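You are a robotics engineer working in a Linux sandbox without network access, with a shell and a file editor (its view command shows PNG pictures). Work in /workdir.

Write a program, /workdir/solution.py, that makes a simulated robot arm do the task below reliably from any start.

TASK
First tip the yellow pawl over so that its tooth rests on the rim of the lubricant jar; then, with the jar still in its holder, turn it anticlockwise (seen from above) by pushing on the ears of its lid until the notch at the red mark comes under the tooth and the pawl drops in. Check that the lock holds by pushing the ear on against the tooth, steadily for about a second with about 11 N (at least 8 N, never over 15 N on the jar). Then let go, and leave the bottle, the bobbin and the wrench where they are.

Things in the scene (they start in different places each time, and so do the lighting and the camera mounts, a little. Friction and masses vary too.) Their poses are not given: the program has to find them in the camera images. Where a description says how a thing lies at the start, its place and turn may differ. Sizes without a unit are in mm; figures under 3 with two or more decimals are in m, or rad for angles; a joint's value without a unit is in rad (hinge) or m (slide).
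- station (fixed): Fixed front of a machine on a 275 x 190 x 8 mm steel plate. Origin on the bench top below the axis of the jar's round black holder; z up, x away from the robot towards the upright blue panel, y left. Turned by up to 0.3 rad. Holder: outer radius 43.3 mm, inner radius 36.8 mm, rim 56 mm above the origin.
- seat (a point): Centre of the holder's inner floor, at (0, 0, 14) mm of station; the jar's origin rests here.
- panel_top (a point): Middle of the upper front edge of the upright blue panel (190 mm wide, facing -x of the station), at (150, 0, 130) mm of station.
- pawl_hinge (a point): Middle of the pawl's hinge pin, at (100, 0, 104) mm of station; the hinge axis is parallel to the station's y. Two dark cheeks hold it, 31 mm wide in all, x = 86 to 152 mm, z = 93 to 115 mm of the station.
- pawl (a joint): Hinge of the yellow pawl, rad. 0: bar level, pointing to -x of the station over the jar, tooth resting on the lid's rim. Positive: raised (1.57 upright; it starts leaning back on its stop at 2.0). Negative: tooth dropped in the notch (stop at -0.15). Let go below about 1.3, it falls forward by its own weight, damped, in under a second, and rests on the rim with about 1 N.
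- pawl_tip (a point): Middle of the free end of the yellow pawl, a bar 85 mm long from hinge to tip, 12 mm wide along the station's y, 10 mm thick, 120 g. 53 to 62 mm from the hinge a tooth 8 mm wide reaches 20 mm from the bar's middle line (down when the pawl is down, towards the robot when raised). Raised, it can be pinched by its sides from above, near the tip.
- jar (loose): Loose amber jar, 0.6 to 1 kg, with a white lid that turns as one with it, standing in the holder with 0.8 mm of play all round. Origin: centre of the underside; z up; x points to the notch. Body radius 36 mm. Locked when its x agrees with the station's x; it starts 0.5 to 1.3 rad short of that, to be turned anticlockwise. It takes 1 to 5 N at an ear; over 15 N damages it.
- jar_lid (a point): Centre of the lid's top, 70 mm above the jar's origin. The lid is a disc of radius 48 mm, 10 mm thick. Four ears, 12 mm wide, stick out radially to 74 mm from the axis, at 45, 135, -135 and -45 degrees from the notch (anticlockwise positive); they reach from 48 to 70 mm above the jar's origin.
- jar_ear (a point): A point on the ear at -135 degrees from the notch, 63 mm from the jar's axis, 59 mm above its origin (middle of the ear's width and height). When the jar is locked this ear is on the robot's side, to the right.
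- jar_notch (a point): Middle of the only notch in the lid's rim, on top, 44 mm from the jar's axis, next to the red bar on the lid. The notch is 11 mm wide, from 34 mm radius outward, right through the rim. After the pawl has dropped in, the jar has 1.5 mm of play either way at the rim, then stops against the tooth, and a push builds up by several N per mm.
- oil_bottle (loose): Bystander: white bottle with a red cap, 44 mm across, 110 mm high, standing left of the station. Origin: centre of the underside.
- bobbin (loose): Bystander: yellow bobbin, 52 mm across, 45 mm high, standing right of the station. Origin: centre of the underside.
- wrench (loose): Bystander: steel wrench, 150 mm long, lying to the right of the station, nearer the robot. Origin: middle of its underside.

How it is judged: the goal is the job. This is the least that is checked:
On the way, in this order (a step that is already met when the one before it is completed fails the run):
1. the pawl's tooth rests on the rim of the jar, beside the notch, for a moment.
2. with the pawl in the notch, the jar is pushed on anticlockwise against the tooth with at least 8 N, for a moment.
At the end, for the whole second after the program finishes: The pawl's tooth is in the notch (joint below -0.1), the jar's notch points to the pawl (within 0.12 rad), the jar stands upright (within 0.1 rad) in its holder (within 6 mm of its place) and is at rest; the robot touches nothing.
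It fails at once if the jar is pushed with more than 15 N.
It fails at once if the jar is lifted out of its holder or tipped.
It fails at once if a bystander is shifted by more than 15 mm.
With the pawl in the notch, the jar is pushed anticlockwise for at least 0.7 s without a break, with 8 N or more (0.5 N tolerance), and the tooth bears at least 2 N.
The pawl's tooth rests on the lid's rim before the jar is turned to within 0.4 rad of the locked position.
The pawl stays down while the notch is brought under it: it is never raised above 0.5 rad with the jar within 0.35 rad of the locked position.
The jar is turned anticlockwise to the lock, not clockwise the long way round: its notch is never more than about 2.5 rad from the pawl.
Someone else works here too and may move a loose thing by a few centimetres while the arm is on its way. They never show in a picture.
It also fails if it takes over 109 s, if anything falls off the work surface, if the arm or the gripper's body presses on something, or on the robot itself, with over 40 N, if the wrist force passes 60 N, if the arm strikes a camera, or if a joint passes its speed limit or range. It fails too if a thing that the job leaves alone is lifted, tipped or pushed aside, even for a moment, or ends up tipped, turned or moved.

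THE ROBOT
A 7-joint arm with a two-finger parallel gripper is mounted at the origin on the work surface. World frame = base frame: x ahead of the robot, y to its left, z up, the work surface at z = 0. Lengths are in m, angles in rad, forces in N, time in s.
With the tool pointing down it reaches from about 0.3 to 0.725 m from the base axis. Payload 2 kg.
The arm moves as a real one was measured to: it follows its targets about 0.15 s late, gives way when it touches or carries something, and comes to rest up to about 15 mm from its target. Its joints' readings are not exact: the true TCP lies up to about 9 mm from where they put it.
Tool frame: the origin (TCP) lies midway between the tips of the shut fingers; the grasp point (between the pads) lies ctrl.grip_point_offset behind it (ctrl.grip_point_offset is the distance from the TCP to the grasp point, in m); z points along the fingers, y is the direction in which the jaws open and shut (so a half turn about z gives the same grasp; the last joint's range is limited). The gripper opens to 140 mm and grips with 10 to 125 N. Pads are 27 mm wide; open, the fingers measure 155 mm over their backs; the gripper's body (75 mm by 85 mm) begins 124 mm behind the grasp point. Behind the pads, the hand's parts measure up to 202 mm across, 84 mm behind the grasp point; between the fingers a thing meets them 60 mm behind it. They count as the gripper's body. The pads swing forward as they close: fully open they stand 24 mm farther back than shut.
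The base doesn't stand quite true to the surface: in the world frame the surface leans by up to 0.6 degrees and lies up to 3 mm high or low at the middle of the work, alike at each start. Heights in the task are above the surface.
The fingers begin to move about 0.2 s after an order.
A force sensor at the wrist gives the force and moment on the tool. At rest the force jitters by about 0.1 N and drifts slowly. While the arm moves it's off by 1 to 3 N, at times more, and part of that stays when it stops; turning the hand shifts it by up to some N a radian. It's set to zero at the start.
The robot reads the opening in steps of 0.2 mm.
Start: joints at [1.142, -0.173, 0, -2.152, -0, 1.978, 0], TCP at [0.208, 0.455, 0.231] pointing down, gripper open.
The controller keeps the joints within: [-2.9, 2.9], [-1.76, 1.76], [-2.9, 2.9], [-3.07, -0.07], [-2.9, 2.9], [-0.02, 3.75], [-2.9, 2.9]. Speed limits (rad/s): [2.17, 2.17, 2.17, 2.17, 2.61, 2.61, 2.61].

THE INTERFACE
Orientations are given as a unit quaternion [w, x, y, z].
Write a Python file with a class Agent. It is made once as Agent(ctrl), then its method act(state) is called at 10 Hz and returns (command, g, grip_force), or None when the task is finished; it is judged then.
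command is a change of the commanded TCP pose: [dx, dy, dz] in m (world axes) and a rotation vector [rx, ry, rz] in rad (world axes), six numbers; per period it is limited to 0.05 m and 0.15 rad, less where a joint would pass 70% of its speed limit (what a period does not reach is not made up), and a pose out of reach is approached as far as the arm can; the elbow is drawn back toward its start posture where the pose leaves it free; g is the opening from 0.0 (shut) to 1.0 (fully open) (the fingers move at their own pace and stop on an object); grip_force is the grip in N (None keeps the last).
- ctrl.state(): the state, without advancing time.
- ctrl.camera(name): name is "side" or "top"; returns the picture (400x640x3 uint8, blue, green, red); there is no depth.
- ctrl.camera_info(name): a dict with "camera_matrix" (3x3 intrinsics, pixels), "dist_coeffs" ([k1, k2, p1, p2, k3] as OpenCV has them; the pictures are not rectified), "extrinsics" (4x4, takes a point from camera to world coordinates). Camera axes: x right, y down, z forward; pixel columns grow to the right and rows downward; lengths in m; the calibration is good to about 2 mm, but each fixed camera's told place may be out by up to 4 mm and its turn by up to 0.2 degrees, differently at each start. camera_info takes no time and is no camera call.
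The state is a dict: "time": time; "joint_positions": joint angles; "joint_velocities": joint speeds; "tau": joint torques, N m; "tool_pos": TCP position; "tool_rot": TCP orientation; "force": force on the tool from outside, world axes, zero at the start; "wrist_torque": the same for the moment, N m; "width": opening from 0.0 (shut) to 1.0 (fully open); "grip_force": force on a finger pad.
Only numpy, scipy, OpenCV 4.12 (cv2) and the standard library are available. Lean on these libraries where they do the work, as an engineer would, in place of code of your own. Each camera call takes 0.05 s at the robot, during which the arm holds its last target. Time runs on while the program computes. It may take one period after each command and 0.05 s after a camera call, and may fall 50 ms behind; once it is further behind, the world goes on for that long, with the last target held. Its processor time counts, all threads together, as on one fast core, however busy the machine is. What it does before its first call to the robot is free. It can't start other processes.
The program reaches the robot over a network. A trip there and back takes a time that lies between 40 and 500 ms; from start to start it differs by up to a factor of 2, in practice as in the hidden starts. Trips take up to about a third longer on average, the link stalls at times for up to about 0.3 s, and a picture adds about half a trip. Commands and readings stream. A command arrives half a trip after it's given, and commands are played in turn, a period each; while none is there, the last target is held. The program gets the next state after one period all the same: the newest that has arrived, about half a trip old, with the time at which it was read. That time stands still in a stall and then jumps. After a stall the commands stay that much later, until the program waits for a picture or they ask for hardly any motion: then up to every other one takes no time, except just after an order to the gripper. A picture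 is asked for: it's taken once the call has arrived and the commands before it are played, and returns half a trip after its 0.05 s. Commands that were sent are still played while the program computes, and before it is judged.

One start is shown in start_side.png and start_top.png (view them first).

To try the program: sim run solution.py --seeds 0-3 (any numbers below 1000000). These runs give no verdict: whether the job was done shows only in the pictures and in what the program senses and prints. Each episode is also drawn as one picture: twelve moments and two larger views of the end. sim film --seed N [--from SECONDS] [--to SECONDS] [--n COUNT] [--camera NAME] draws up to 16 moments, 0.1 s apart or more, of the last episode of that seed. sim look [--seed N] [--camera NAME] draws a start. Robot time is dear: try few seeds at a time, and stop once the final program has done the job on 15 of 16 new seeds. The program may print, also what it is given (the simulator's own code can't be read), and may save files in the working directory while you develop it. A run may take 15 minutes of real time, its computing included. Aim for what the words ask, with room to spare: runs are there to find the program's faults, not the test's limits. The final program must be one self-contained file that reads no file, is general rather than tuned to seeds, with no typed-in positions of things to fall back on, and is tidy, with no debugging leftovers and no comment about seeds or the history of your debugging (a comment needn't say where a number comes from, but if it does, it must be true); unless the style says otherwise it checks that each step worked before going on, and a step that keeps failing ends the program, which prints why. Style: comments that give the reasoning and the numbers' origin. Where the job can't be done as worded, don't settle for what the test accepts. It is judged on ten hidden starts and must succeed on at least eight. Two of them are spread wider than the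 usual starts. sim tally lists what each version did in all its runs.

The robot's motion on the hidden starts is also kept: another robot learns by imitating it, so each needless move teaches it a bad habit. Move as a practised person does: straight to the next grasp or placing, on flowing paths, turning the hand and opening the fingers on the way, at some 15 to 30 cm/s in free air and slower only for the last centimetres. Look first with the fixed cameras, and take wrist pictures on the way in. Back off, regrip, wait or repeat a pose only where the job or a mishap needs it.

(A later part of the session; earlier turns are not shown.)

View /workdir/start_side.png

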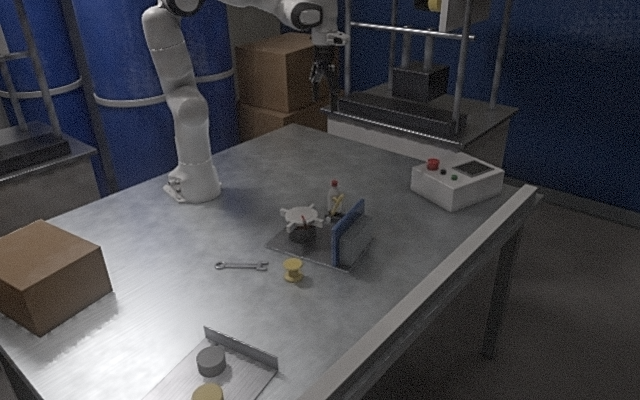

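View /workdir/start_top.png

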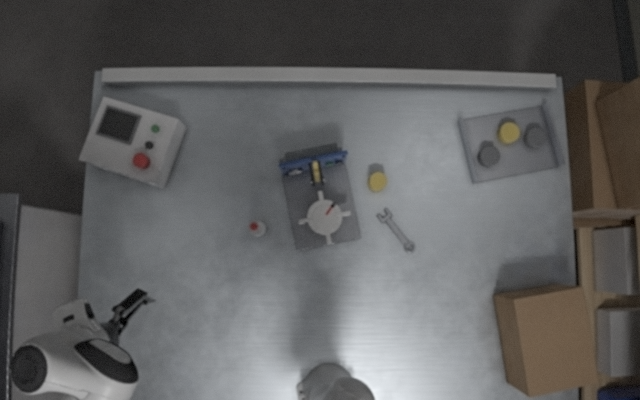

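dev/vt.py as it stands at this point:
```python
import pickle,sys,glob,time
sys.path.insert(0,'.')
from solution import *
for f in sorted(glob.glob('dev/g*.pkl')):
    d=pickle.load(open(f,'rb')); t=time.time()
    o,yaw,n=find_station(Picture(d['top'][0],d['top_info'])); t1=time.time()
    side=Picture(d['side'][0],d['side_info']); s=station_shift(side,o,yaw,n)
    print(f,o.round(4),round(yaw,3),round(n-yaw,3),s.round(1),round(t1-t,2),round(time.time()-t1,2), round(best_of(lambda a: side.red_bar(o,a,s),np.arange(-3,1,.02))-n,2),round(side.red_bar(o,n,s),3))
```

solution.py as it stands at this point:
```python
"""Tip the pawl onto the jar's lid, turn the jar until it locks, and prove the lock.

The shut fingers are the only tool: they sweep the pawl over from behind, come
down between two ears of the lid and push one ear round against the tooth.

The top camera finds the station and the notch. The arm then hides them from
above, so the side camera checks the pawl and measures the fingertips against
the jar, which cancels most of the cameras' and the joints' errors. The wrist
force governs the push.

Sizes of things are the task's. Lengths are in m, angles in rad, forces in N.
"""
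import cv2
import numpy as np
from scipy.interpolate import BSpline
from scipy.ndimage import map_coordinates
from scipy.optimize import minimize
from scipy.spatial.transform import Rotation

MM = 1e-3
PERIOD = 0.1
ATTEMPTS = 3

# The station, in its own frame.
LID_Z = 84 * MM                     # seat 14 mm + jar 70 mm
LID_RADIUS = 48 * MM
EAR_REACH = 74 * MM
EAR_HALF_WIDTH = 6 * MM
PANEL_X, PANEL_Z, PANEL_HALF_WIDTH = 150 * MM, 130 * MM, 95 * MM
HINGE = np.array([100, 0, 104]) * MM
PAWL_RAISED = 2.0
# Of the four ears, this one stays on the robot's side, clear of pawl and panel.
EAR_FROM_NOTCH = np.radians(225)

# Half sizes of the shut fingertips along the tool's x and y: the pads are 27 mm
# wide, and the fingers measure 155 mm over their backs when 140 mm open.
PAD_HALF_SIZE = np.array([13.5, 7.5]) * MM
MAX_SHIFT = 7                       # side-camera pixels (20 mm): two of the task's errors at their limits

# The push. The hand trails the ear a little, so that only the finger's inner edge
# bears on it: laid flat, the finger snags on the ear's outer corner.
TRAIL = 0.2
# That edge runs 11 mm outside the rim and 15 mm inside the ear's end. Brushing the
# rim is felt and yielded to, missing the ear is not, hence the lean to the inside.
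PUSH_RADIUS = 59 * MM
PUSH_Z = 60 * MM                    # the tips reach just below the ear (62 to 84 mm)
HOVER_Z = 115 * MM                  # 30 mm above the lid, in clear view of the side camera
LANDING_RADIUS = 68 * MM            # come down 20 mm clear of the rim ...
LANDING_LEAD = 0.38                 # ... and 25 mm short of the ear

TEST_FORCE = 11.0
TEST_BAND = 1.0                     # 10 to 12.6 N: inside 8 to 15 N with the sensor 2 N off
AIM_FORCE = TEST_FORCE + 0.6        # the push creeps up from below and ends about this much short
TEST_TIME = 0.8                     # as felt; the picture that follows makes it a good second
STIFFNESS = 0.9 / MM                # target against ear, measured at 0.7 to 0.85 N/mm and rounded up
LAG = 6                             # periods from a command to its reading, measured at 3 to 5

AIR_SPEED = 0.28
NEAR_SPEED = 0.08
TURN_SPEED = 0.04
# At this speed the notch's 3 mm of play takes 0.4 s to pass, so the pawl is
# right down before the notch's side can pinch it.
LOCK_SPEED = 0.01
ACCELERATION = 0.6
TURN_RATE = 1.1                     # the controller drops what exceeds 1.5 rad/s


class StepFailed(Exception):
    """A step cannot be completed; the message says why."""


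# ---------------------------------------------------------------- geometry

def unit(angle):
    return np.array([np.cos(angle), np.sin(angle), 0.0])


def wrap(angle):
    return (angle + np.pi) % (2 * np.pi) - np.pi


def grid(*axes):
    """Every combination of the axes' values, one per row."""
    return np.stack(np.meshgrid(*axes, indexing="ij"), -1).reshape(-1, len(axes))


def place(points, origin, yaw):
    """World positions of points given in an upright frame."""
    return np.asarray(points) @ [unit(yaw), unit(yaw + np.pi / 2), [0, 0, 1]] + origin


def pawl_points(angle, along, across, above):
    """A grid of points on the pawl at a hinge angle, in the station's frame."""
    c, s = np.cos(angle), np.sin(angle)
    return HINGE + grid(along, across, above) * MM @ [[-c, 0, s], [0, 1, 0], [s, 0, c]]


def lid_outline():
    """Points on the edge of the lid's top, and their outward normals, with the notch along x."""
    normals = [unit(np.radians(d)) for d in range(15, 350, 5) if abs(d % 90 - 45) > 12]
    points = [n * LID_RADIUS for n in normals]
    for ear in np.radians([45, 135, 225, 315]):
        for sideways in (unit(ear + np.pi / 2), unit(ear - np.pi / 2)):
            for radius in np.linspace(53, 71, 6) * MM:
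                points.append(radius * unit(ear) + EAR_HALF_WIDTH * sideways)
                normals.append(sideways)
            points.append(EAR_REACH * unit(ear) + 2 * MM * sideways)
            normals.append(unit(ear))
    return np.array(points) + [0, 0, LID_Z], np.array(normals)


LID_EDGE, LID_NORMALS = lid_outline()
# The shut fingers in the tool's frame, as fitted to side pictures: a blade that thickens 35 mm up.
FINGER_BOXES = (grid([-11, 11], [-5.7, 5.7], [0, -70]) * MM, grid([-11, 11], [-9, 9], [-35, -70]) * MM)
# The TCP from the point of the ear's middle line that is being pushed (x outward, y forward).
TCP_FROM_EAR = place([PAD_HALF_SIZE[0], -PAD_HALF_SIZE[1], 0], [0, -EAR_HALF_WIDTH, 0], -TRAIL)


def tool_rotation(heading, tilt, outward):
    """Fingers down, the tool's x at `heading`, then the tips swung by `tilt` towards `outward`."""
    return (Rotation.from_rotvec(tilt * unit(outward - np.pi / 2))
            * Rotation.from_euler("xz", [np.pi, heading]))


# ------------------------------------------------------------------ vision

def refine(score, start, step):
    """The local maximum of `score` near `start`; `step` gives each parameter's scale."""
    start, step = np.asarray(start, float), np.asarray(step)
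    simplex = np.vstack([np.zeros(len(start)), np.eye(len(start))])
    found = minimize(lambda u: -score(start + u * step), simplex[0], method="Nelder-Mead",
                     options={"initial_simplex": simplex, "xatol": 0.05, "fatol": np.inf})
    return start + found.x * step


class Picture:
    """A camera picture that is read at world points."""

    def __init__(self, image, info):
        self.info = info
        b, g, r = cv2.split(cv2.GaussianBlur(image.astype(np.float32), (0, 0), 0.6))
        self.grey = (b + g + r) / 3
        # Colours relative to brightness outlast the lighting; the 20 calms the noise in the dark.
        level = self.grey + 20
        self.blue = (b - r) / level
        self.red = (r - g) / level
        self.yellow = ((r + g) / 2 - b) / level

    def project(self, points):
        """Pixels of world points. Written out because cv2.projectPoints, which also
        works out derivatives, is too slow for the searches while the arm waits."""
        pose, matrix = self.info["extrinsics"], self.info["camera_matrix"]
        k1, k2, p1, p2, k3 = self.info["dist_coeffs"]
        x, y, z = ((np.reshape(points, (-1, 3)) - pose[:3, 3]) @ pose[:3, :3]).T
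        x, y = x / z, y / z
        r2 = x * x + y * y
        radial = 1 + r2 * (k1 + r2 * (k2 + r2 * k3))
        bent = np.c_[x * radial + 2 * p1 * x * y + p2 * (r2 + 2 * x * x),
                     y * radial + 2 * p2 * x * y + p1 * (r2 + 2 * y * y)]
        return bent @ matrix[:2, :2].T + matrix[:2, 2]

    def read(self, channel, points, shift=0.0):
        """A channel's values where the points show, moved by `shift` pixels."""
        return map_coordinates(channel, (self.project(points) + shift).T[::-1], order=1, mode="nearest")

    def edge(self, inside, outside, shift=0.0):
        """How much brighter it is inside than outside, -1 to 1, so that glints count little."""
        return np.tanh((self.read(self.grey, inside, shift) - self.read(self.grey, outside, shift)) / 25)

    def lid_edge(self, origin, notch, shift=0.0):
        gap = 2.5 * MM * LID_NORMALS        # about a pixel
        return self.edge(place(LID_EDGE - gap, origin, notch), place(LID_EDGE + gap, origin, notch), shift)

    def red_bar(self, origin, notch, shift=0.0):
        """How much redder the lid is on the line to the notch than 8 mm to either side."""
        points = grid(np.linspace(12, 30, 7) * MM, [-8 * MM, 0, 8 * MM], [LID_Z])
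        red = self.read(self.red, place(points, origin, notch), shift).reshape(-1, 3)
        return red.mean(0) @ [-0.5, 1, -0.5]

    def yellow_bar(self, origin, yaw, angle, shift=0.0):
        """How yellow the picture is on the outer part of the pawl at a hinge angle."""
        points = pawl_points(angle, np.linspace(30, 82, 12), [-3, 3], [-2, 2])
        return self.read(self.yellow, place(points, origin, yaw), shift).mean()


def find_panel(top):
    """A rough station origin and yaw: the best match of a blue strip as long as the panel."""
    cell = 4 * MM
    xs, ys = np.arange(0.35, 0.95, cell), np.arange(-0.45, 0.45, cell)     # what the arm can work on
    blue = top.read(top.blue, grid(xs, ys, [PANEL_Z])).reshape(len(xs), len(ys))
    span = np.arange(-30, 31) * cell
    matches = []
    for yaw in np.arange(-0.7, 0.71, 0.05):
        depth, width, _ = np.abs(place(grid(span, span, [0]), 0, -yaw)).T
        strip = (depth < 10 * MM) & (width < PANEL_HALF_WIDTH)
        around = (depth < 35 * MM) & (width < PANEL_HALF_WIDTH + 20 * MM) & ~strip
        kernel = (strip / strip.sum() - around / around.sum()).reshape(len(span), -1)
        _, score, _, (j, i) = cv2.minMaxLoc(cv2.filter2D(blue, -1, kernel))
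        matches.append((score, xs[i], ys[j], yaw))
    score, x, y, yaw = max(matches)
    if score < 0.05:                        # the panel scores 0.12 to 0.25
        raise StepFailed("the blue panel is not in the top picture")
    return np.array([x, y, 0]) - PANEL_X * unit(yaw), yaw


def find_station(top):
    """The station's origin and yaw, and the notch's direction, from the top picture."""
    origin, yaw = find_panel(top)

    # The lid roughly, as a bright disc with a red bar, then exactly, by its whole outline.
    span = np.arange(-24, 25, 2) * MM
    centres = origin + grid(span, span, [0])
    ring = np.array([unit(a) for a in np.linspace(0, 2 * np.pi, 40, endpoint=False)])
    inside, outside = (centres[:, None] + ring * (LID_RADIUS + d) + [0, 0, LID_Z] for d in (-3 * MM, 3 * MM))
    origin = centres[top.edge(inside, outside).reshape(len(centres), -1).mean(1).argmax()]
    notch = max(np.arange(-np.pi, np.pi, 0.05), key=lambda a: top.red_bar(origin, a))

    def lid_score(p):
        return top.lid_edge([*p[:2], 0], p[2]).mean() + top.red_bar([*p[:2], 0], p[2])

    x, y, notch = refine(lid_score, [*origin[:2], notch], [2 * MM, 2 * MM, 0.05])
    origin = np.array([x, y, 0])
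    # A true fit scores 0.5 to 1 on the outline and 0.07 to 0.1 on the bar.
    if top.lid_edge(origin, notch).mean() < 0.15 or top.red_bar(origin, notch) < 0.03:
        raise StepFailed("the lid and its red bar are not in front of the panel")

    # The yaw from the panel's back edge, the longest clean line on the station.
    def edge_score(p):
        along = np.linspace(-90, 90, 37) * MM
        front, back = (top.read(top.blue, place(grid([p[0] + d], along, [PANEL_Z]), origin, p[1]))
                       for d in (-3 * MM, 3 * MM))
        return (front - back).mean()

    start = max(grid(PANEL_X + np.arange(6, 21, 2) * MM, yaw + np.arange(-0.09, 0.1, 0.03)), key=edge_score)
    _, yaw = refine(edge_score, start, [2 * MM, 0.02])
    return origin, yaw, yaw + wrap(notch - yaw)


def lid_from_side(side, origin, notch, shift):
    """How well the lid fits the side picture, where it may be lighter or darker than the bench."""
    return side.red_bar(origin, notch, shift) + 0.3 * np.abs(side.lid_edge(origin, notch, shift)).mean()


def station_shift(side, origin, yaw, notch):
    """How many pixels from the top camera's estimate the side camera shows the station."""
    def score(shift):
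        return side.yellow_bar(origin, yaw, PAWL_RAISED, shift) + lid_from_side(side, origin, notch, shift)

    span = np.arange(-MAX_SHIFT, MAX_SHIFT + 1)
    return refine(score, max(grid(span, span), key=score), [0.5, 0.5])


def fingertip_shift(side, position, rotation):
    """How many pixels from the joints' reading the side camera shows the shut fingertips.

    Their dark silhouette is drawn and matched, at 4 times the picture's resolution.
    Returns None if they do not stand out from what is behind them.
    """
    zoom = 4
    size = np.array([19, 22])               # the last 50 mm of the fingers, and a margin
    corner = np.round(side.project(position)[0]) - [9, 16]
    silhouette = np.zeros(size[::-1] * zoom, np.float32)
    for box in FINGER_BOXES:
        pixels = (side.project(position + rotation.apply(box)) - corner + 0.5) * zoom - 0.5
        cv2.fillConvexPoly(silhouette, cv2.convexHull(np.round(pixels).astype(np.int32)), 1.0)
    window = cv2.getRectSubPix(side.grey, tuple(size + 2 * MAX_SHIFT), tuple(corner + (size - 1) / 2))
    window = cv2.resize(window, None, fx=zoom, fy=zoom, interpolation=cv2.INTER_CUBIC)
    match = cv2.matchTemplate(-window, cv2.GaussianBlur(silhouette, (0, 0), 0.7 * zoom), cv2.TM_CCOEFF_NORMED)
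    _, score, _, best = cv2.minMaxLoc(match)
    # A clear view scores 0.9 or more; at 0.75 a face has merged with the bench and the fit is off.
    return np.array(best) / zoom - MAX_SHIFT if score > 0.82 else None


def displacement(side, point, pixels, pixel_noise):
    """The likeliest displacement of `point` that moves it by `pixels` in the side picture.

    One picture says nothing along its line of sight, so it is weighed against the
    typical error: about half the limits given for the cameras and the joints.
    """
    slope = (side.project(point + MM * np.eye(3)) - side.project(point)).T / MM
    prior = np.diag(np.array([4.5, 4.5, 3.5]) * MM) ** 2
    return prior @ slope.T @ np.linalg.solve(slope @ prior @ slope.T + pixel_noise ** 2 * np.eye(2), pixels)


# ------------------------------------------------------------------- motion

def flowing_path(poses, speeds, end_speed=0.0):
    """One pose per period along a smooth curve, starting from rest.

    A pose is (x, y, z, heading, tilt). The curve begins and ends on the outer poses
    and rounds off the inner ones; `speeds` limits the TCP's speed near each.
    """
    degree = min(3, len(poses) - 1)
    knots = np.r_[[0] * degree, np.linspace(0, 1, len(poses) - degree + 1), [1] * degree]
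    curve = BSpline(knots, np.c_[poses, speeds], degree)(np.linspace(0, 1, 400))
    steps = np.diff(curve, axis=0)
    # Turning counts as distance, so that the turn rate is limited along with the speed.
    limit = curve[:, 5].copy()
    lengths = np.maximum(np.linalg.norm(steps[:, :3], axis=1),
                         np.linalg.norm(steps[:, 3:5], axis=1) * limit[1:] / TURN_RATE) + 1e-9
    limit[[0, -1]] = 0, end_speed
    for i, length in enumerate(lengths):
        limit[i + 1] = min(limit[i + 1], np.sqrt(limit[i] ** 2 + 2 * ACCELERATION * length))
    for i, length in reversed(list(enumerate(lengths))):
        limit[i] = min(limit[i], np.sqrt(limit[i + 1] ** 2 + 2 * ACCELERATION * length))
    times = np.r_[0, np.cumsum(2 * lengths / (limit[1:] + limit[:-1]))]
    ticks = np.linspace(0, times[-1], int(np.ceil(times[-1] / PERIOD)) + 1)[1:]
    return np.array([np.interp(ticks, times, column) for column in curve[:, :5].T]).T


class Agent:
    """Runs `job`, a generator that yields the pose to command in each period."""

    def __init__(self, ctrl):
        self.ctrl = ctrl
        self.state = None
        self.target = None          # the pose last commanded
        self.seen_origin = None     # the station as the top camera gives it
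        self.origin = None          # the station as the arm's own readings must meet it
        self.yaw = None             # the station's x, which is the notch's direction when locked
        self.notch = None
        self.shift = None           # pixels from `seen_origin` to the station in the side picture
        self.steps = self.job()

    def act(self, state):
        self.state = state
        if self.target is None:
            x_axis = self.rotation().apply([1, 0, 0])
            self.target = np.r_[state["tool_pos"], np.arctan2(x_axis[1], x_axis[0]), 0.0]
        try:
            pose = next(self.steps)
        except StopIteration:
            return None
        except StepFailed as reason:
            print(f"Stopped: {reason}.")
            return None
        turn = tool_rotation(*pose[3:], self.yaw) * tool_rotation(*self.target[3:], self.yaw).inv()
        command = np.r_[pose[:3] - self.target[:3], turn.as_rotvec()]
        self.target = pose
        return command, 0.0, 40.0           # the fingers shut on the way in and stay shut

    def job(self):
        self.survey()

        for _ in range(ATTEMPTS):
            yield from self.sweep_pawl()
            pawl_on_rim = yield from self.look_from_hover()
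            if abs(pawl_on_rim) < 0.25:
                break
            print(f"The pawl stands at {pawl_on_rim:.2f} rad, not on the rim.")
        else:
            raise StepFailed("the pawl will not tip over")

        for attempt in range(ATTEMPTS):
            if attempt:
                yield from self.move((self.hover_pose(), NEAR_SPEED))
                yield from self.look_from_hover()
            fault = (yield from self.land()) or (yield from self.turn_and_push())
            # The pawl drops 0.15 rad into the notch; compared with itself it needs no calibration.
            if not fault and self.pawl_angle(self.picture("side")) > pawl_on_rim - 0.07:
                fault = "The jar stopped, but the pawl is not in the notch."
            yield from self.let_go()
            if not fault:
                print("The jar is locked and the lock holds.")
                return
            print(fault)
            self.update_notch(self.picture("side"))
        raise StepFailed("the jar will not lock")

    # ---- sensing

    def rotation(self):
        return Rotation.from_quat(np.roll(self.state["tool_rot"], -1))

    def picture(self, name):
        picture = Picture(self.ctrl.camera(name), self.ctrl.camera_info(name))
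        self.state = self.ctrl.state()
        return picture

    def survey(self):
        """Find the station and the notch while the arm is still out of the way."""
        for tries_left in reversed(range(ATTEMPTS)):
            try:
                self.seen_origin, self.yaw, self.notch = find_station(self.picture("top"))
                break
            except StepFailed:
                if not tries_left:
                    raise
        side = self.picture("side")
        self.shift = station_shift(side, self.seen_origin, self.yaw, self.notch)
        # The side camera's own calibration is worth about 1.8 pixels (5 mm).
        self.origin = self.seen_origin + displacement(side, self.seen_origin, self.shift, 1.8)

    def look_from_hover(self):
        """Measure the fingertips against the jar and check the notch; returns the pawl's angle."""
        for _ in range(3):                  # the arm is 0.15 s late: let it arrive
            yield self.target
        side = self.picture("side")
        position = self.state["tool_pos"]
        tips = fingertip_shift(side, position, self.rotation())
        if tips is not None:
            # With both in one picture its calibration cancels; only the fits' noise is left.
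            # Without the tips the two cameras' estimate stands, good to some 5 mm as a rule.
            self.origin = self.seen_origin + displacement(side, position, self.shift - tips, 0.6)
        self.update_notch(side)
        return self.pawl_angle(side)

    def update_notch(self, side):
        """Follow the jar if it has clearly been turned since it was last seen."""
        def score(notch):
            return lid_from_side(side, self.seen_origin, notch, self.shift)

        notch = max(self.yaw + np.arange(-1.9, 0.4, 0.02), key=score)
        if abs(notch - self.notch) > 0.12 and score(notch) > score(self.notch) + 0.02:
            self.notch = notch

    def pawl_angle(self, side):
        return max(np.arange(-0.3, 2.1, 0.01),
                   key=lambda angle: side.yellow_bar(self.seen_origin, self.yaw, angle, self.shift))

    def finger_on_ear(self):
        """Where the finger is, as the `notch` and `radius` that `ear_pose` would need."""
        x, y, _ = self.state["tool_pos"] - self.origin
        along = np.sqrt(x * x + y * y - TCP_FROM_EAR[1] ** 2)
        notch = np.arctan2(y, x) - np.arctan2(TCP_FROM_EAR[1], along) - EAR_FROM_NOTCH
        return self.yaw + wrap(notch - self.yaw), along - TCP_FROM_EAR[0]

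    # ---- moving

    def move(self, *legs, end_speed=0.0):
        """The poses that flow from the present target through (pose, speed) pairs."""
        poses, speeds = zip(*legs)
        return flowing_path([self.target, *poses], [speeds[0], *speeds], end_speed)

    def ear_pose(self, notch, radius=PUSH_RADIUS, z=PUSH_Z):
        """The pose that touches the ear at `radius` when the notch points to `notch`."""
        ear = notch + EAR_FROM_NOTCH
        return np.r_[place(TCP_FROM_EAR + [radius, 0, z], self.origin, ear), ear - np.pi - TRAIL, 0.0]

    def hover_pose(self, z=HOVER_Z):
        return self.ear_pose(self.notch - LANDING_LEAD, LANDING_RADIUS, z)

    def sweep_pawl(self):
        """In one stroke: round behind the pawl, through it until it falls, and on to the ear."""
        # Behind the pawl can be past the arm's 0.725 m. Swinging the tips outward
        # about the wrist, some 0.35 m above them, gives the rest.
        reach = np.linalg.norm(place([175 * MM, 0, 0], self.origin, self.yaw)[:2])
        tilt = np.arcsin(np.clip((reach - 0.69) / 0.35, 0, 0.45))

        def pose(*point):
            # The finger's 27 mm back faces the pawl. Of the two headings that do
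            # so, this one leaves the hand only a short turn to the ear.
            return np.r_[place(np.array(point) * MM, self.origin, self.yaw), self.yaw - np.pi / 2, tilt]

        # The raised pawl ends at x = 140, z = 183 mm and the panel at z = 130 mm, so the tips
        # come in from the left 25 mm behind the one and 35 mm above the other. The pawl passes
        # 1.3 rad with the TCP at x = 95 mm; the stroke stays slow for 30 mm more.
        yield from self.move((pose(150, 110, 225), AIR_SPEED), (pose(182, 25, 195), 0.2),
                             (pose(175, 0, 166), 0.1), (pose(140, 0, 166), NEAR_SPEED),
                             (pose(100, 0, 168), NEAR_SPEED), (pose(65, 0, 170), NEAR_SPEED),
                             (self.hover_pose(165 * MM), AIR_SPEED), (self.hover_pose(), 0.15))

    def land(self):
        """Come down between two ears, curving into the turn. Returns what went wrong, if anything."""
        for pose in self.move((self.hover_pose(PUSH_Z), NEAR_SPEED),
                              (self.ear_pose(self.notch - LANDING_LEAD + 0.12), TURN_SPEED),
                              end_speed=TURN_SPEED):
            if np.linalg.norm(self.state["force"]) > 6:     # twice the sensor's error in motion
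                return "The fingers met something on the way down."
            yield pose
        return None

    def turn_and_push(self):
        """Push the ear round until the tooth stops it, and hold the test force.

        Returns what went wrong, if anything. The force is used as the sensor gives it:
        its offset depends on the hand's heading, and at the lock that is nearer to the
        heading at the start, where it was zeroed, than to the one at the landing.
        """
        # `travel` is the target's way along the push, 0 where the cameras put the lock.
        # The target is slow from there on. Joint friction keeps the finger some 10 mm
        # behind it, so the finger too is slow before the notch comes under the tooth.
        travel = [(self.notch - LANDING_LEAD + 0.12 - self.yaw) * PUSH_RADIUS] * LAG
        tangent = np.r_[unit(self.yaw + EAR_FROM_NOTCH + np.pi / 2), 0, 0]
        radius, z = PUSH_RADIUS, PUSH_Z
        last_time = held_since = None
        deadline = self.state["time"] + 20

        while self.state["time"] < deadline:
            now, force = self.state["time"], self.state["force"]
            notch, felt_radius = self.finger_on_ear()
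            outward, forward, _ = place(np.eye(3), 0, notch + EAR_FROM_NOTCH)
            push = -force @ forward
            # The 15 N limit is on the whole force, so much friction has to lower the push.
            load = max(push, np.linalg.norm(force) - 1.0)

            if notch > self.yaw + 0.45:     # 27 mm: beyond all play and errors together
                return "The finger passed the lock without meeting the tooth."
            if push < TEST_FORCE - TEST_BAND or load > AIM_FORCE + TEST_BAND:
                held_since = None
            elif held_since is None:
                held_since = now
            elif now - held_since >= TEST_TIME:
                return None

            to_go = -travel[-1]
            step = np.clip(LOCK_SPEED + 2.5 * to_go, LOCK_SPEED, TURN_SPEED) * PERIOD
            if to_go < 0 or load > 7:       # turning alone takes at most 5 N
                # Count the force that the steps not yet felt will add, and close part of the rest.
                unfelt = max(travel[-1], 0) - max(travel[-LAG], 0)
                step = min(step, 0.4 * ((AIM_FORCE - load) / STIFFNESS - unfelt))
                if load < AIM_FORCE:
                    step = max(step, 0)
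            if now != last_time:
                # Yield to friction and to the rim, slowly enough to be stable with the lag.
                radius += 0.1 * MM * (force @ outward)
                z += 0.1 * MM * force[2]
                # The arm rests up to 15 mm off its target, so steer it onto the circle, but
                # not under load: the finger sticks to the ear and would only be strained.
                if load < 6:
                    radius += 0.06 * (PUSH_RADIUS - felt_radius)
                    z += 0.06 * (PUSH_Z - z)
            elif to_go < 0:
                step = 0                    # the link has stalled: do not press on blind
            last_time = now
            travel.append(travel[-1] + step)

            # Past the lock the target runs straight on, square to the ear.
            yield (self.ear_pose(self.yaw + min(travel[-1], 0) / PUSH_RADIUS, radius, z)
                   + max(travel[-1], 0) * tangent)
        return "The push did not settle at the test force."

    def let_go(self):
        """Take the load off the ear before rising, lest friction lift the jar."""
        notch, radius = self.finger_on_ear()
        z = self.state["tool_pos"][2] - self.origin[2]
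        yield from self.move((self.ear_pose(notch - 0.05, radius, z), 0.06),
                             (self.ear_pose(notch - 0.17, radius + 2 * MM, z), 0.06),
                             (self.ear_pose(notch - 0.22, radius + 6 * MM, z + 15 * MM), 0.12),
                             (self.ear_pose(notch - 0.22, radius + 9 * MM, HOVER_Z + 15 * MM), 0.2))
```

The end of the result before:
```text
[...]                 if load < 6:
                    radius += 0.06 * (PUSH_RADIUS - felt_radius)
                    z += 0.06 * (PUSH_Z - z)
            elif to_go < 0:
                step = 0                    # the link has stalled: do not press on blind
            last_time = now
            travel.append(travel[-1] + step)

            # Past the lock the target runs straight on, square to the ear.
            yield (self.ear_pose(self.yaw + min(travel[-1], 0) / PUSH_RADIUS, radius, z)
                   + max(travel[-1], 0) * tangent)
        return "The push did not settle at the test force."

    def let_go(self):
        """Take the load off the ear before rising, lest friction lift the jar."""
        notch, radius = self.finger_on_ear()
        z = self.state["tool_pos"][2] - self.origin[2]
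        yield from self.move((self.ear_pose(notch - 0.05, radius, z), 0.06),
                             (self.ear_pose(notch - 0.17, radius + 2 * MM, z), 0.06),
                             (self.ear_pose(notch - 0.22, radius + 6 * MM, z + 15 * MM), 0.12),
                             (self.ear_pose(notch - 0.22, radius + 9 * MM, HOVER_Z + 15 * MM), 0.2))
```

```bash
cd /workdir; sim look --seed 100 --camera top; time (for s in $(seq 101 170); do sim look --seed $s --camera top; done > dev/looks.txt); tail -2 dev/looks.txt; python3 - <<'E'
import cv2,numpy as np,time,glob
print(cv2.imread(sorted(glob.glob('pics/*100*'))[0]).shape)
for n in(21,120,25000,34000):
    p=np.random.rand(n,3)+[0,0,1];t=time.time()
    for _ in range(20): cv2.projectPoints(p,np.zeros(3),np.zeros(3),np.eye(3),np.zeros(5))
    print(n,(time.time()-t)/20*1e3,'ms')
E
```

```text
picture: /workdir/pics/look_1.png
picture: /workdir/pics/look_70.png
picture: /workdir/pics/look_71.png

real	2m21.471s
user	0m2.318s
sys	0m0.600s
Traceback (most recent call last):
  File "<stdin>", line 2, in <module>
IndexError: list index out of range
```

```bash
cd /workdir; cat > dev/lt.py <<'E'
import cv2,numpy as np,time,glob,pickle
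src=open('solution.py').read()
A={};exec(src,A)
B={};exec(src.replace("top.edge(inside, outside)","np.abs(top.edge(inside, outside))").replace("top.lid_edge([*p[:2], 0], p[2])","np.abs(top.lid_edge([*p[:2], 0], p[2]))").replace("top.lid_edge(origin, notch)","np.abs(top.lid_edge(origin, notch))"),B)
info=pickle.load(open('dev/g0.pkl','rb'))['top_info']
res=[]
for k in range(1,72):
    im=cv2.imread(f'pics/look_{k}.png'); assert im.shape==(400,640,3),im.shape
    p=A['Picture'](im,info); out=[]
    for G in(A,B):
        try: out.append(G['find_station'](p))
        except Exception as e: print(k,G is A,e); out.append(None)
    o,y,n=out[1] or out[0]
    sc=p.lid_edge(o,n); 
    res.append((sc.mean(),k,np.abs(sc).mean(),p.red_bar(o,n),*o[:2],y,n-y,*( [np.linalg.norm(out[0][0]-o)*1e3,out[0][2]-n] if out[0] else [99,99])))
R=np.array(sorted(res)); np.set_printoptions(precision=3,suppress=True,linewidth=150); print(R[:10]); print(R.min(0),R.max(0),sep='\n')
T=[]
for r in R[:8]:
    im=cv2.imread(f'pics/look_{int(r[1])}.png');p=A['Picture'](im,info);o=[r[4],r[5],0]
    c=p.project(np.array(o)+[.04,0,.08])[0].astype(int)-50
    z=cv2.resize(im[c[1]:c[1]+100,c[0]:c[0]+100],None,fx=4,fy=4,interpolation=cv2.INTER_CUBIC)
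    for u in p.project(A['place'](A['LID_EDGE'][::2],o,r[6]+r[7])): cv2.circle(z,tuple(np.round((u-c+.5)*4-.5).astype(int)),1,(0,255,0),-1)
    T.append(z)
cv2.imwrite('dev/z.png',np.vstack([np.hstack(T[:4]),np.hstack(T[4:])]))
for n in(21,120,34000):
    p=np.random.rand(n,3)+[0,0,1];t=time.time()
    for _ in range(20): cv2.projectPoints(p,np.zeros(3),np.zeros(3),np.eye(3),np.zeros(5))
    t1=time.time(); q=A['Picture'](im,info);t2=time.time()
    for _ in range(20): q.project(p)
    print(n,(t1-t)/20*1e3,(time.time()-t2)/20*1e3,'ms')
E
python3 dev/lt.py
```

View /workdir/dev/z.png

```text
[[ 0.488 50.     0.525  0.075  0.5   -0.129  0.102 -0.493  0.457 -0.003]
 [ 0.541 38.     0.541  0.067  0.551  0.045  0.077 -1.027  0.045 -0.001]
 [ 0.591 21.     0.607  0.097  0.463 -0.132  0.073 -0.989  0.037  0.001]
 [ 0.593  6.     0.593  0.104  0.514  0.083 -0.022 -0.879  0.036 -0.   ]
 [ 0.601 48.     0.601  0.09   0.533  0.128  0.016 -0.733  0.099 -0.001]
 [ 0.608  9.     0.608  0.097  0.488  0.105 -0.131 -0.591  0.     0.   ]
 [ 0.608 27.     0.608  0.084  0.5    0.213  0.283 -0.549  0.     0.   ]
 [ 0.612 11.     0.614  0.095  0.528 -0.052 -0.018 -0.731  0.089  0.   ]
 [ 0.636  3.     0.636  0.061  0.498  0.048 -0.123 -0.839  0.     0.   ]
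 [ 0.638 28.     0.638  0.087  0.494 -0.116  0.215 -0.653  0.     0.   ]]
[ 0.488  1.     0.525  0.061  0.415 -0.225 -0.325 -1.292  0.    -0.003]
[ 0.92  71.     0.92   0.111  0.594  0.213  0.284 -0.493  0.457  0.003]
21 0.03209114074707031 0.036644935607910156 ms
120 0.04184246063232422 0.03750324249267578 ms
34000 5.62434196472168 0.9810209274291992 ms
```

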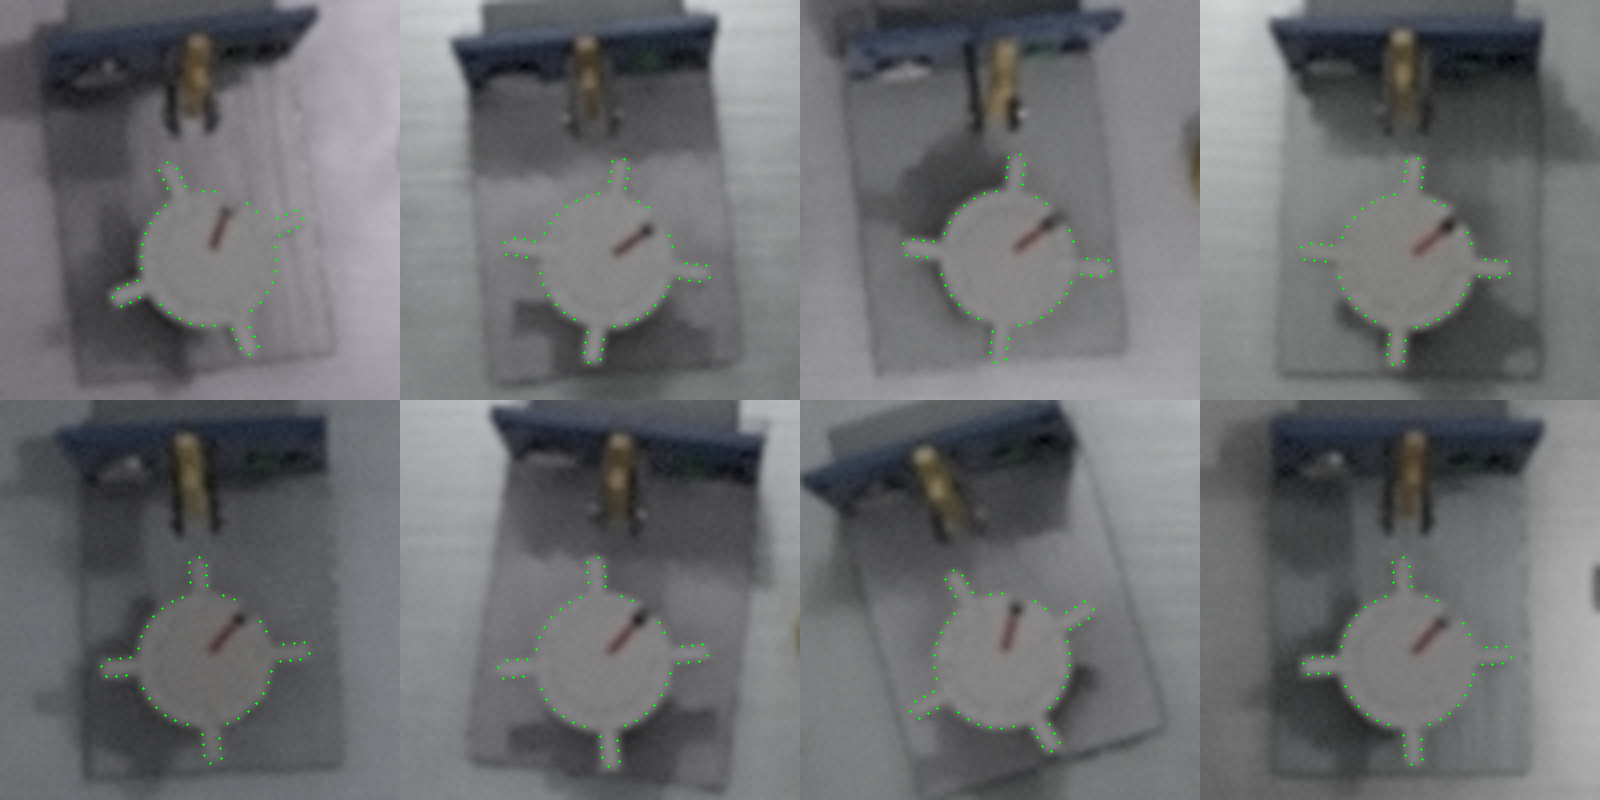

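```bash
cd /workdir; python3 - <<'E'
s=open('solution.py').read()
def rep(a,b):
    global s
    assert a in s,a
    s=s.replace(a,b)
a=s.index('        """Pixels of world points.'); b=s.index('    def read(')
s=s[:a]+'''        """Pixels of world points."""
        pose = self.info["extrinsics"]
        in_camera = (np.reshape(points, (-1, 3)) - pose[:3, 3]) @ pose[:3, :3]
        pixels, _ = cv2.projectPoints(in_camera, np.zeros(3), np.zeros(3),
                                      self.info["camera_matrix"], self.info["dist_coeffs"])
        return pixels[:, 0]

'''+s[b:]
rep('''        """How much brighter it is inside than outside, -1 to 1, so that glints count little."""
        return np.tanh((self.read(self.grey, inside, shift) - self.read(self.grey, outside, shift)) / 25)
''','''        """The contrast between pairs of points, 0 to 1.

        It has no sign, as shining steel can be lighter than the white lid, and it
        levels off, so that glints count little.
        """
        return np.tanh(np.abs(self.read(self.grey, inside, shift) - self.read(self.grey, outside, shift)) / 25)
''')
rep('''        gap = 2.5 * MM * LID_NORMALS        # about a pixel
        return self.edge(place(LID_EDGE - gap, origin, notch), place(LID_EDGE + gap, origin, notch), shift)
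''','''        """The mean contrast across the lid's outline."""
        gap = 2.5 * MM * LID_NORMALS        # about a pixel
        inside, outside = place(LID_EDGE - gap, origin, notch), place(LID_EDGE + gap, origin, notch)
        return self.edge(inside, outside, shift).mean()
''')
rep("top.lid_edge([*p[:2], 0], p[2]).mean()","top.lid_edge([*p[:2], 0], p[2])")
rep("top.lid_edge(origin, notch).mean() < 0.15","top.lid_edge(origin, notch) < 0.25")
rep("0.07 to 0.1 on the bar","0.06 to 0.11 on the bar")
rep("as a bright disc with","as a disc with")
rep('''"""How well the lid fits the side picture, where it may be lighter or darker than the bench."""''','''"""How well the lid fits the side picture; the weight puts outline and bar on a like scale."""''')
rep("np.abs(side.lid_edge(origin, notch, shift)).mean()","side.lid_edge(origin, notch, shift)")
rep('''HOVER_Z + 15 * MM), 0.2))
''','''HOVER_Z + 15 * MM), 0.2))
        if np.linalg.norm(self.state["force"]) > CONTACT_FORCE:
            raise StepFailed("the fingers did not come free of the jar")
''')
rep("> 6:     # twice the sensor's error in motion","> CONTACT_FORCE:")
rep("TEST_FORCE = 11.0\n","CONTACT_FORCE = 6.0                 # twice the sensor's error in motion\nTEST_FORCE = 11.0\n")
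rep('''            # With both in one picture its calibration cancels; only the fits' noise is left.
            # Without the tips the two cameras' estimate stands, good to some 5 mm as a rule.
''','''            # With jar and tips seen by one camera its calibration cancels, leaving the fits'
            # noise. Without the tips, the estimate from the survey stands.
''')
rep('''        # about the wrist, some 0.35 m above them, gives the rest.''','''        # about the wrist, some 0.35 m above them, gives the rest and keeps the elbow bent.''')
rep('''on the pawl at a hinge angle, in the station's frame."""''','''on the pawl (given in mm) at a hinge angle, in the station's frame."""''')
open('solution.py','w').write(s)
E
sed -i 's/best_of(lambda a: side.red_bar(o,a,s),np.arange(-3,1,.02))/max(np.arange(-3,1,.02),key=lambda a: side.red_bar(o,a,s))/' dev/vt.py; python3 dev/vt.py | head -5; sim run solution.py --seeds 200-207 | grep -v -e printed
```

```text
dev/g0.pkl [0.5304 0.0693 0.    ] 0.264 -0.968 [0.4 1.9] 0.22 0.18 0.02 0.081
dev/g1.pkl [ 0.5734 -0.0299  0.    ] -0.284 -0.722 [-2.  -0.4] 0.13 0.1 0.01 0.078
dev/g10099.pkl [0.5671 0.1537 0.    ] -0.137 -1.308 [-3.5 -1.6] 0.11 0.09 0.01 0.062
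dev/g26697.pkl [ 0.5052 -0.0479  0.    ] -0.217 -0.619 [-1.4 -1.4] 0.12 0.09 0.04 0.028
dev/g39997.pkl [ 0.4908 -0.0359  0.    ] -0.292 -1.188 [ 0.4 -0.6] 0.12 0.09 0.0 0.052
seed 200: ran (17.73 s, 0.38 s of it while the program computed)
  peaks (forces smoothed over 0.04 s; joint_speed as a share of its limit): {'wrist_N': 11.3, 'joint_speed': 0.3}
    The jar is locked and the lock holds.
seed 201: ran (18.49 s, 0.38 s of it while the program computed)
  peaks (forces smoothed over 0.04 s; joint_speed as a share of its limit): {'wrist_N': 11.05, 'joint_speed': 0.33}
    The jar is locked and the lock holds.
seed 202: ran (17.56 s, 0.31 s of it while the program computed)
  peaks (forces smoothed over 0.04 s; joint_speed as a share of its limit): {'wrist_N': 10.35, 'joint_speed': 0.4}
    The jar is locked and the lock holds.
seed 203: ran (17.0 s, 0.28 s of it while the program computed)
  peaks (forces smoothed over 0.04 s; joint_speed as a share of its limit): {'wrist_N': 10.68, 'joint_speed': 0.3}
    The jar is locked and the lock holds.
seed 204: ran (17.36 s, 0.27 s of it while the program computed)
  peaks (forces smoothed over 0.04 s; joint_speed as a share of its limit): {'wrist_N': 11.57, 'joint_speed': 0.3}
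    The jar is locked and the lock holds.
seed 205: ran (17.23 s, 0.3 s of it while the program computed)
  peaks (forces smoothed over 0.04 s; joint_speed as a share of its limit): {'wrist_N': 10.95, 'joint_speed': 0.3}
    The jar is locked and the lock holds.
seed 206: ran (17.7 s, 0.28 s of it while the program computed)
  peaks (forces smoothed over 0.04 s; joint_speed as a share of its limit): {'wrist_N': 10.64, 'joint_speed': 0.37}
    The jar is locked and the lock holds.
seed 207: ran (17.86 s, 0.17 s of it while the program computed)
  peaks (forces smoothed over 0.04 s; joint_speed as a share of its limit): {'wrist_N': 10.91, 'joint_speed': 0.31}
    The jar is locked and the lock holds.
seed 200 drawn, picture: /workdir/pics/film_41_200.png
seed 201 drawn, picture: /workdir/pics/film_41_201.png
seed 202 drawn, picture: /workdir/pics/film_41_202.png
seed 203 drawn, picture: /workdir/pics/film_41_203.png
seed 204 drawn, picture: /workdir/pics/film_41_204.png
seed 205 drawn, picture: /workdir/pics/film_41_205.png
seed 206 drawn, picture: /workdir/pics/film_41_206.png
seed 207 drawn, picture: /workdir/pics/film_41_207.png
8 run
```

```bash
cd /workdir; sim run solution.py --seeds 208-215 | grep -v -e printed -e drawn; python3 - <<'E'
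import cv2,glob,numpy as np
T=[]
for s in range(200,216):
    im=cv2.imread(glob.glob(f'pics/film_*_{s}.png')[0]); h=im.shape[0]
    z=cv2.resize(im[h-290:h-110,800:1020],None,fx=2.2,fy=2.2,interpolation=cv2.INTER_CUBIC); cv2.putText(z,str(s),(5,20),0,.7,(0,255,255),2); T.append(z)
cv2.imwrite('dev/z.png',np.vstack([np.hstack(T[i:i+4]) for i in range(0,16,4)]))
E
sim tally
```

View /workdir/dev/z.png

```text
seed 208: ran (17.8 s, 0.32 s of it while the program computed)
  peaks (forces smoothed over 0.04 s; joint_speed as a share of its limit): {'wrist_N': 10.96, 'joint_speed': 0.38}
    The jar is locked and the lock holds.
seed 209: ran (17.54 s, 0.26 s of it while the program computed)
  peaks (forces smoothed over 0.04 s; joint_speed as a share of its limit): {'wrist_N': 11.5, 'joint_speed': 0.35}
    The jar is locked and the lock holds.
seed 210: ran (16.47 s, 0.3 s of it while the program computed)
  peaks (forces smoothed over 0.04 s; joint_speed as a share of its limit): {'wrist_N': 10.6, 'joint_speed': 0.34}
    The jar is locked and the lock holds.
seed 211: ran (18.12 s, 0.26 s of it while the program computed)
  peaks (forces smoothed over 0.04 s; joint_speed as a share of its limit): {'wrist_N': 11.2, 'joint_speed': 0.37}
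    The jar is locked and the lock holds.
seed 212: ran (18.17 s, 0.3 s of it while the program computed)
  peaks (forces smoothed over 0.04 s; joint_speed as a share of its limit): {'wrist_N': 10.55, 'joint_speed': 0.39}
    The jar is locked and the lock holds.
seed 213: ran (17.52 s, 0.33 s of it while the program computed)
  peaks (forces smoothed over 0.04 s; joint_speed as a share of its limit): {'wrist_N': 10.55, 'joint_speed': 0.3}
    The jar is locked and the lock holds.
seed 214: ran (18.57 s, 0.37 s of it while the program computed)
  peaks (forces smoothed over 0.04 s; joint_speed as a share of its limit): {'wrist_N': 10.94, 'joint_speed': 0.31}
    The jar is locked and the lock holds.
seed 215: ran (18.3 s, 0.38 s of it while the program computed)
  peaks (forces smoothed over 0.04 s; joint_speed as a share of its limit): {'wrist_N': 10.75, 'joint_speed': 0.39}
    The jar is locked and the lock holds.
8 run
version 1, dev/grab.py: 2 runs, on seeds 0-1; peak wrist force 0 N, highest fall 0 mm, largest shift of a thing to be left alone 0 mm
version 2, dev/grab.py: 12 runs, on seeds 2-13; peak wrist force 0 N, highest fall 0 mm, largest shift of a thing to be left alone 0 mm
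version 3, dev/run_e1.py: 3 runs, on seeds 0-2; peak wrist force 5 N, highest fall 0 mm, largest shift of a thing to be left alone 0 mm
version 4, dev/run.py: 2 runs, on seeds 0-1; peak wrist force 16 N, highest fall 0 mm, largest shift of a thing to be left alone 0 mm
version 5, dev/run.py: 3 runs, on seeds 0-2; peak wrist force 3 N, highest fall 0 mm, largest shift of a thing to be left alone 0 mm
version 6, dev/run.py: 2 runs, on seeds 1-2; peak wrist force 11 N, highest fall 0 mm, largest shift of a thing to be left alone 0 mm
version 7, dev/run.py: 6 runs, on seeds 8-13; peak wrist force 11 N, highest fall 0 mm, largest shift of a thing to be left alone 0 mm
version 8, dev/inj.py: 1 runs, on seeds 3; peak wrist force 11 N, highest fall 0 mm, largest shift of a thing to be left alone 0 mm
version 9, dev/tilt.py: 1 runs, on seeds 4; peak wrist force 11 N, highest fall 0 mm, largest shift of a thing to be left alone 0 mm
version 10, dev/run.py: 1 runs, on seeds 5; peak wrist force 12 N, highest fall 0 mm, largest shift of a thing to be left alone 0 mm
version 11, solution.py as it stands: 16 runs, on seeds 200-215; peak wrist force 12 N, highest fall 0 mm, largest shift of a thing to be left alone 0 mm
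```

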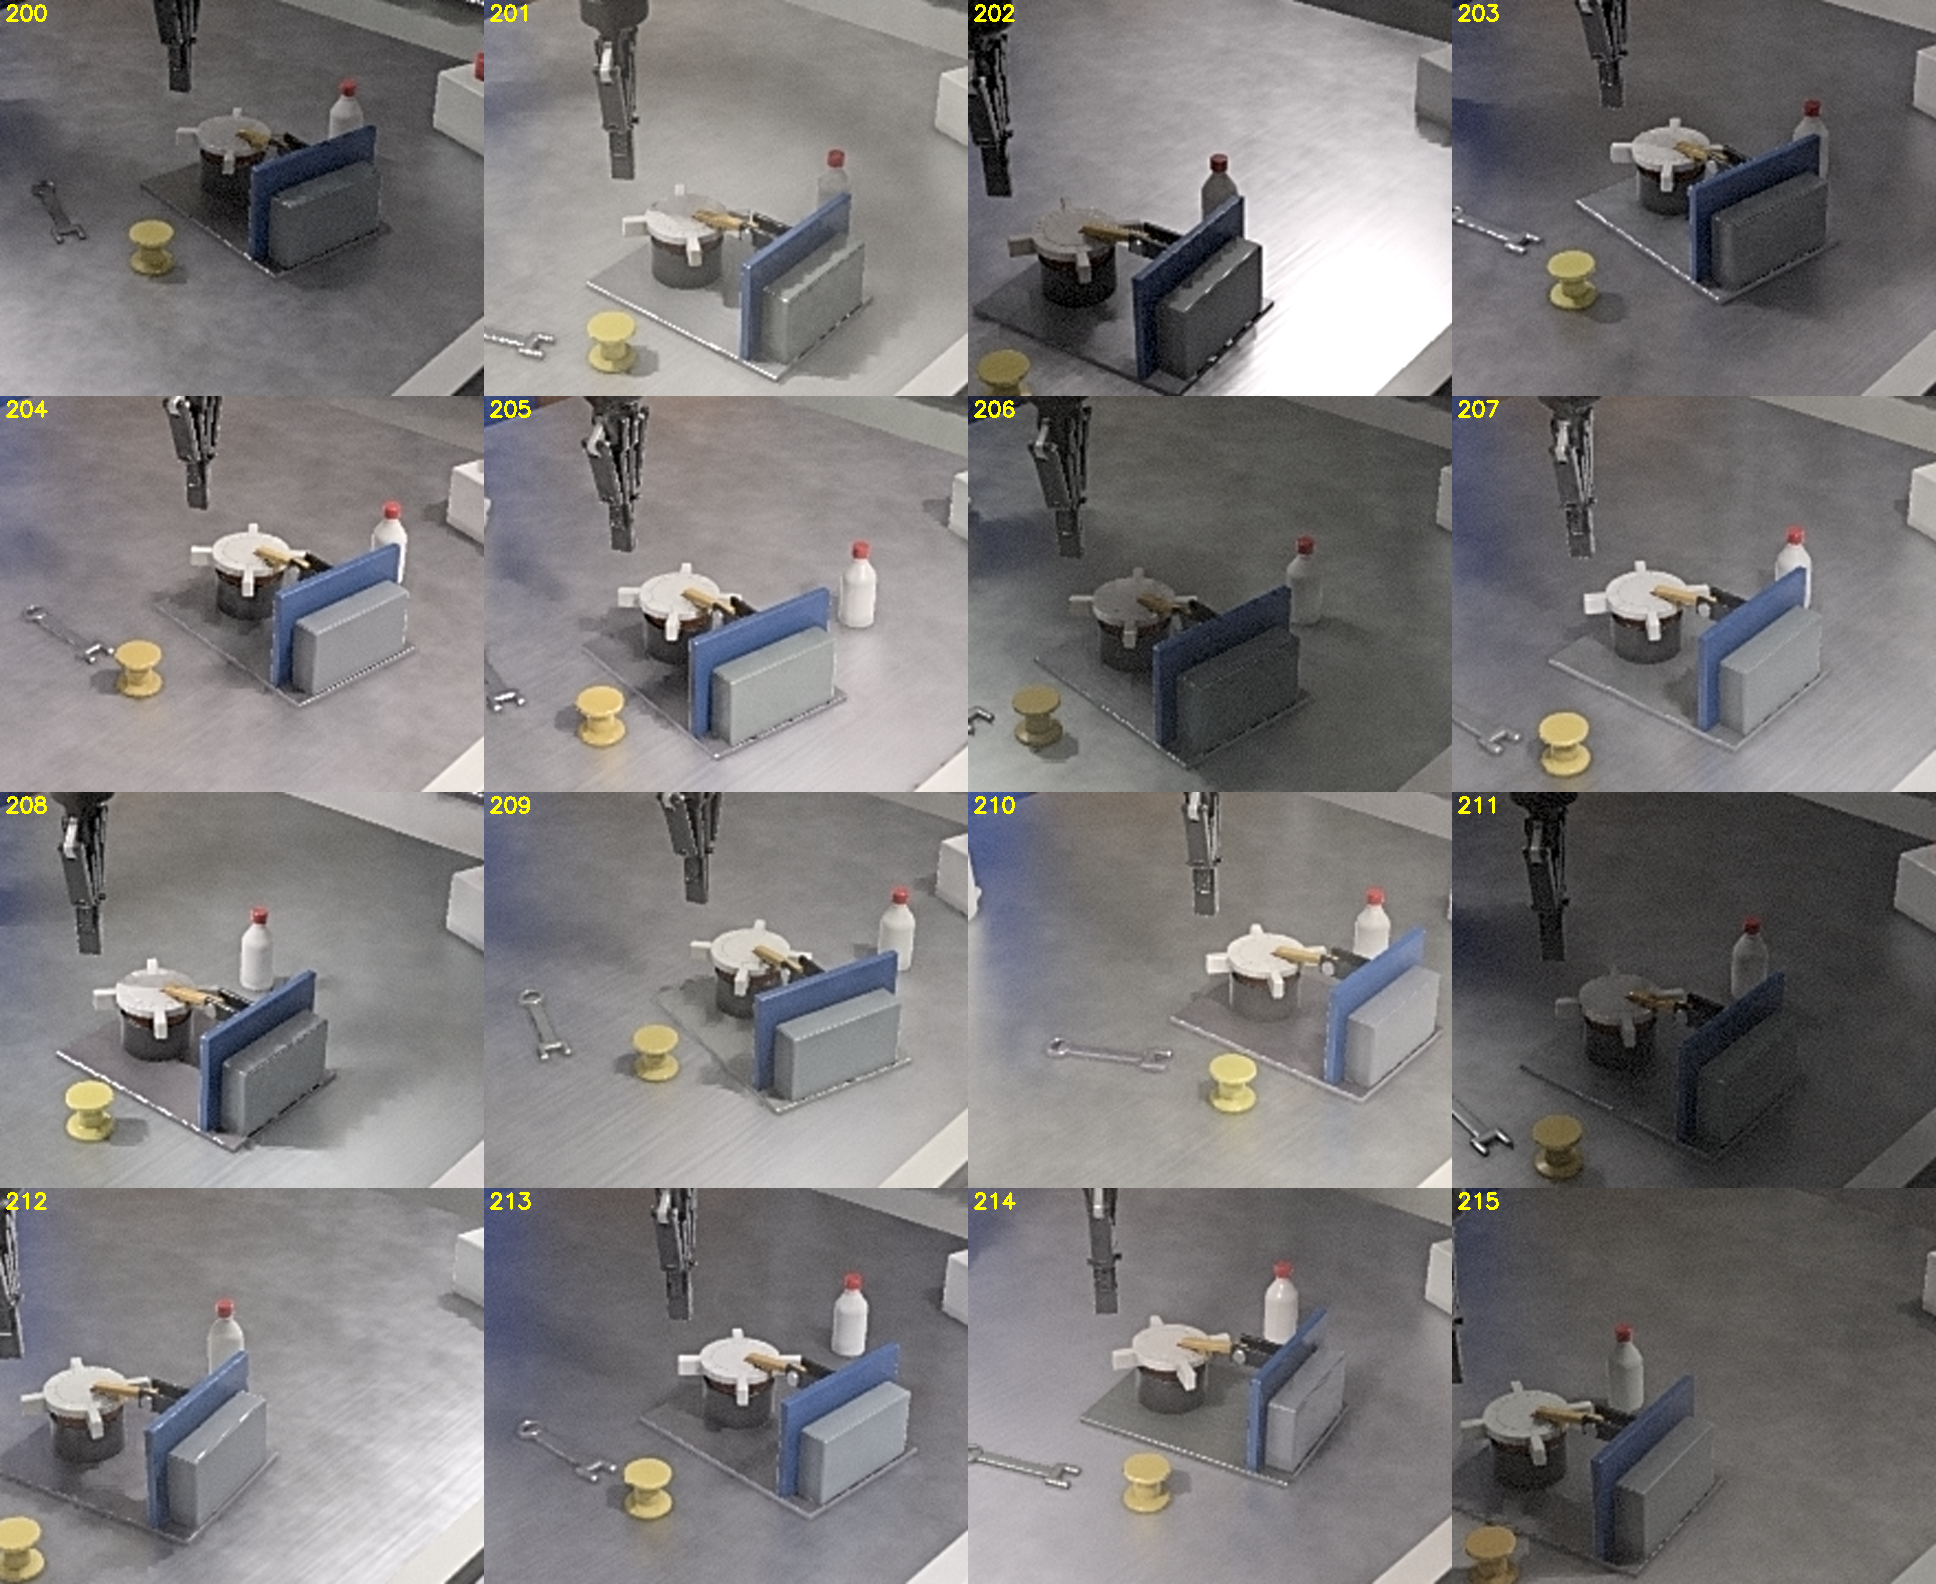

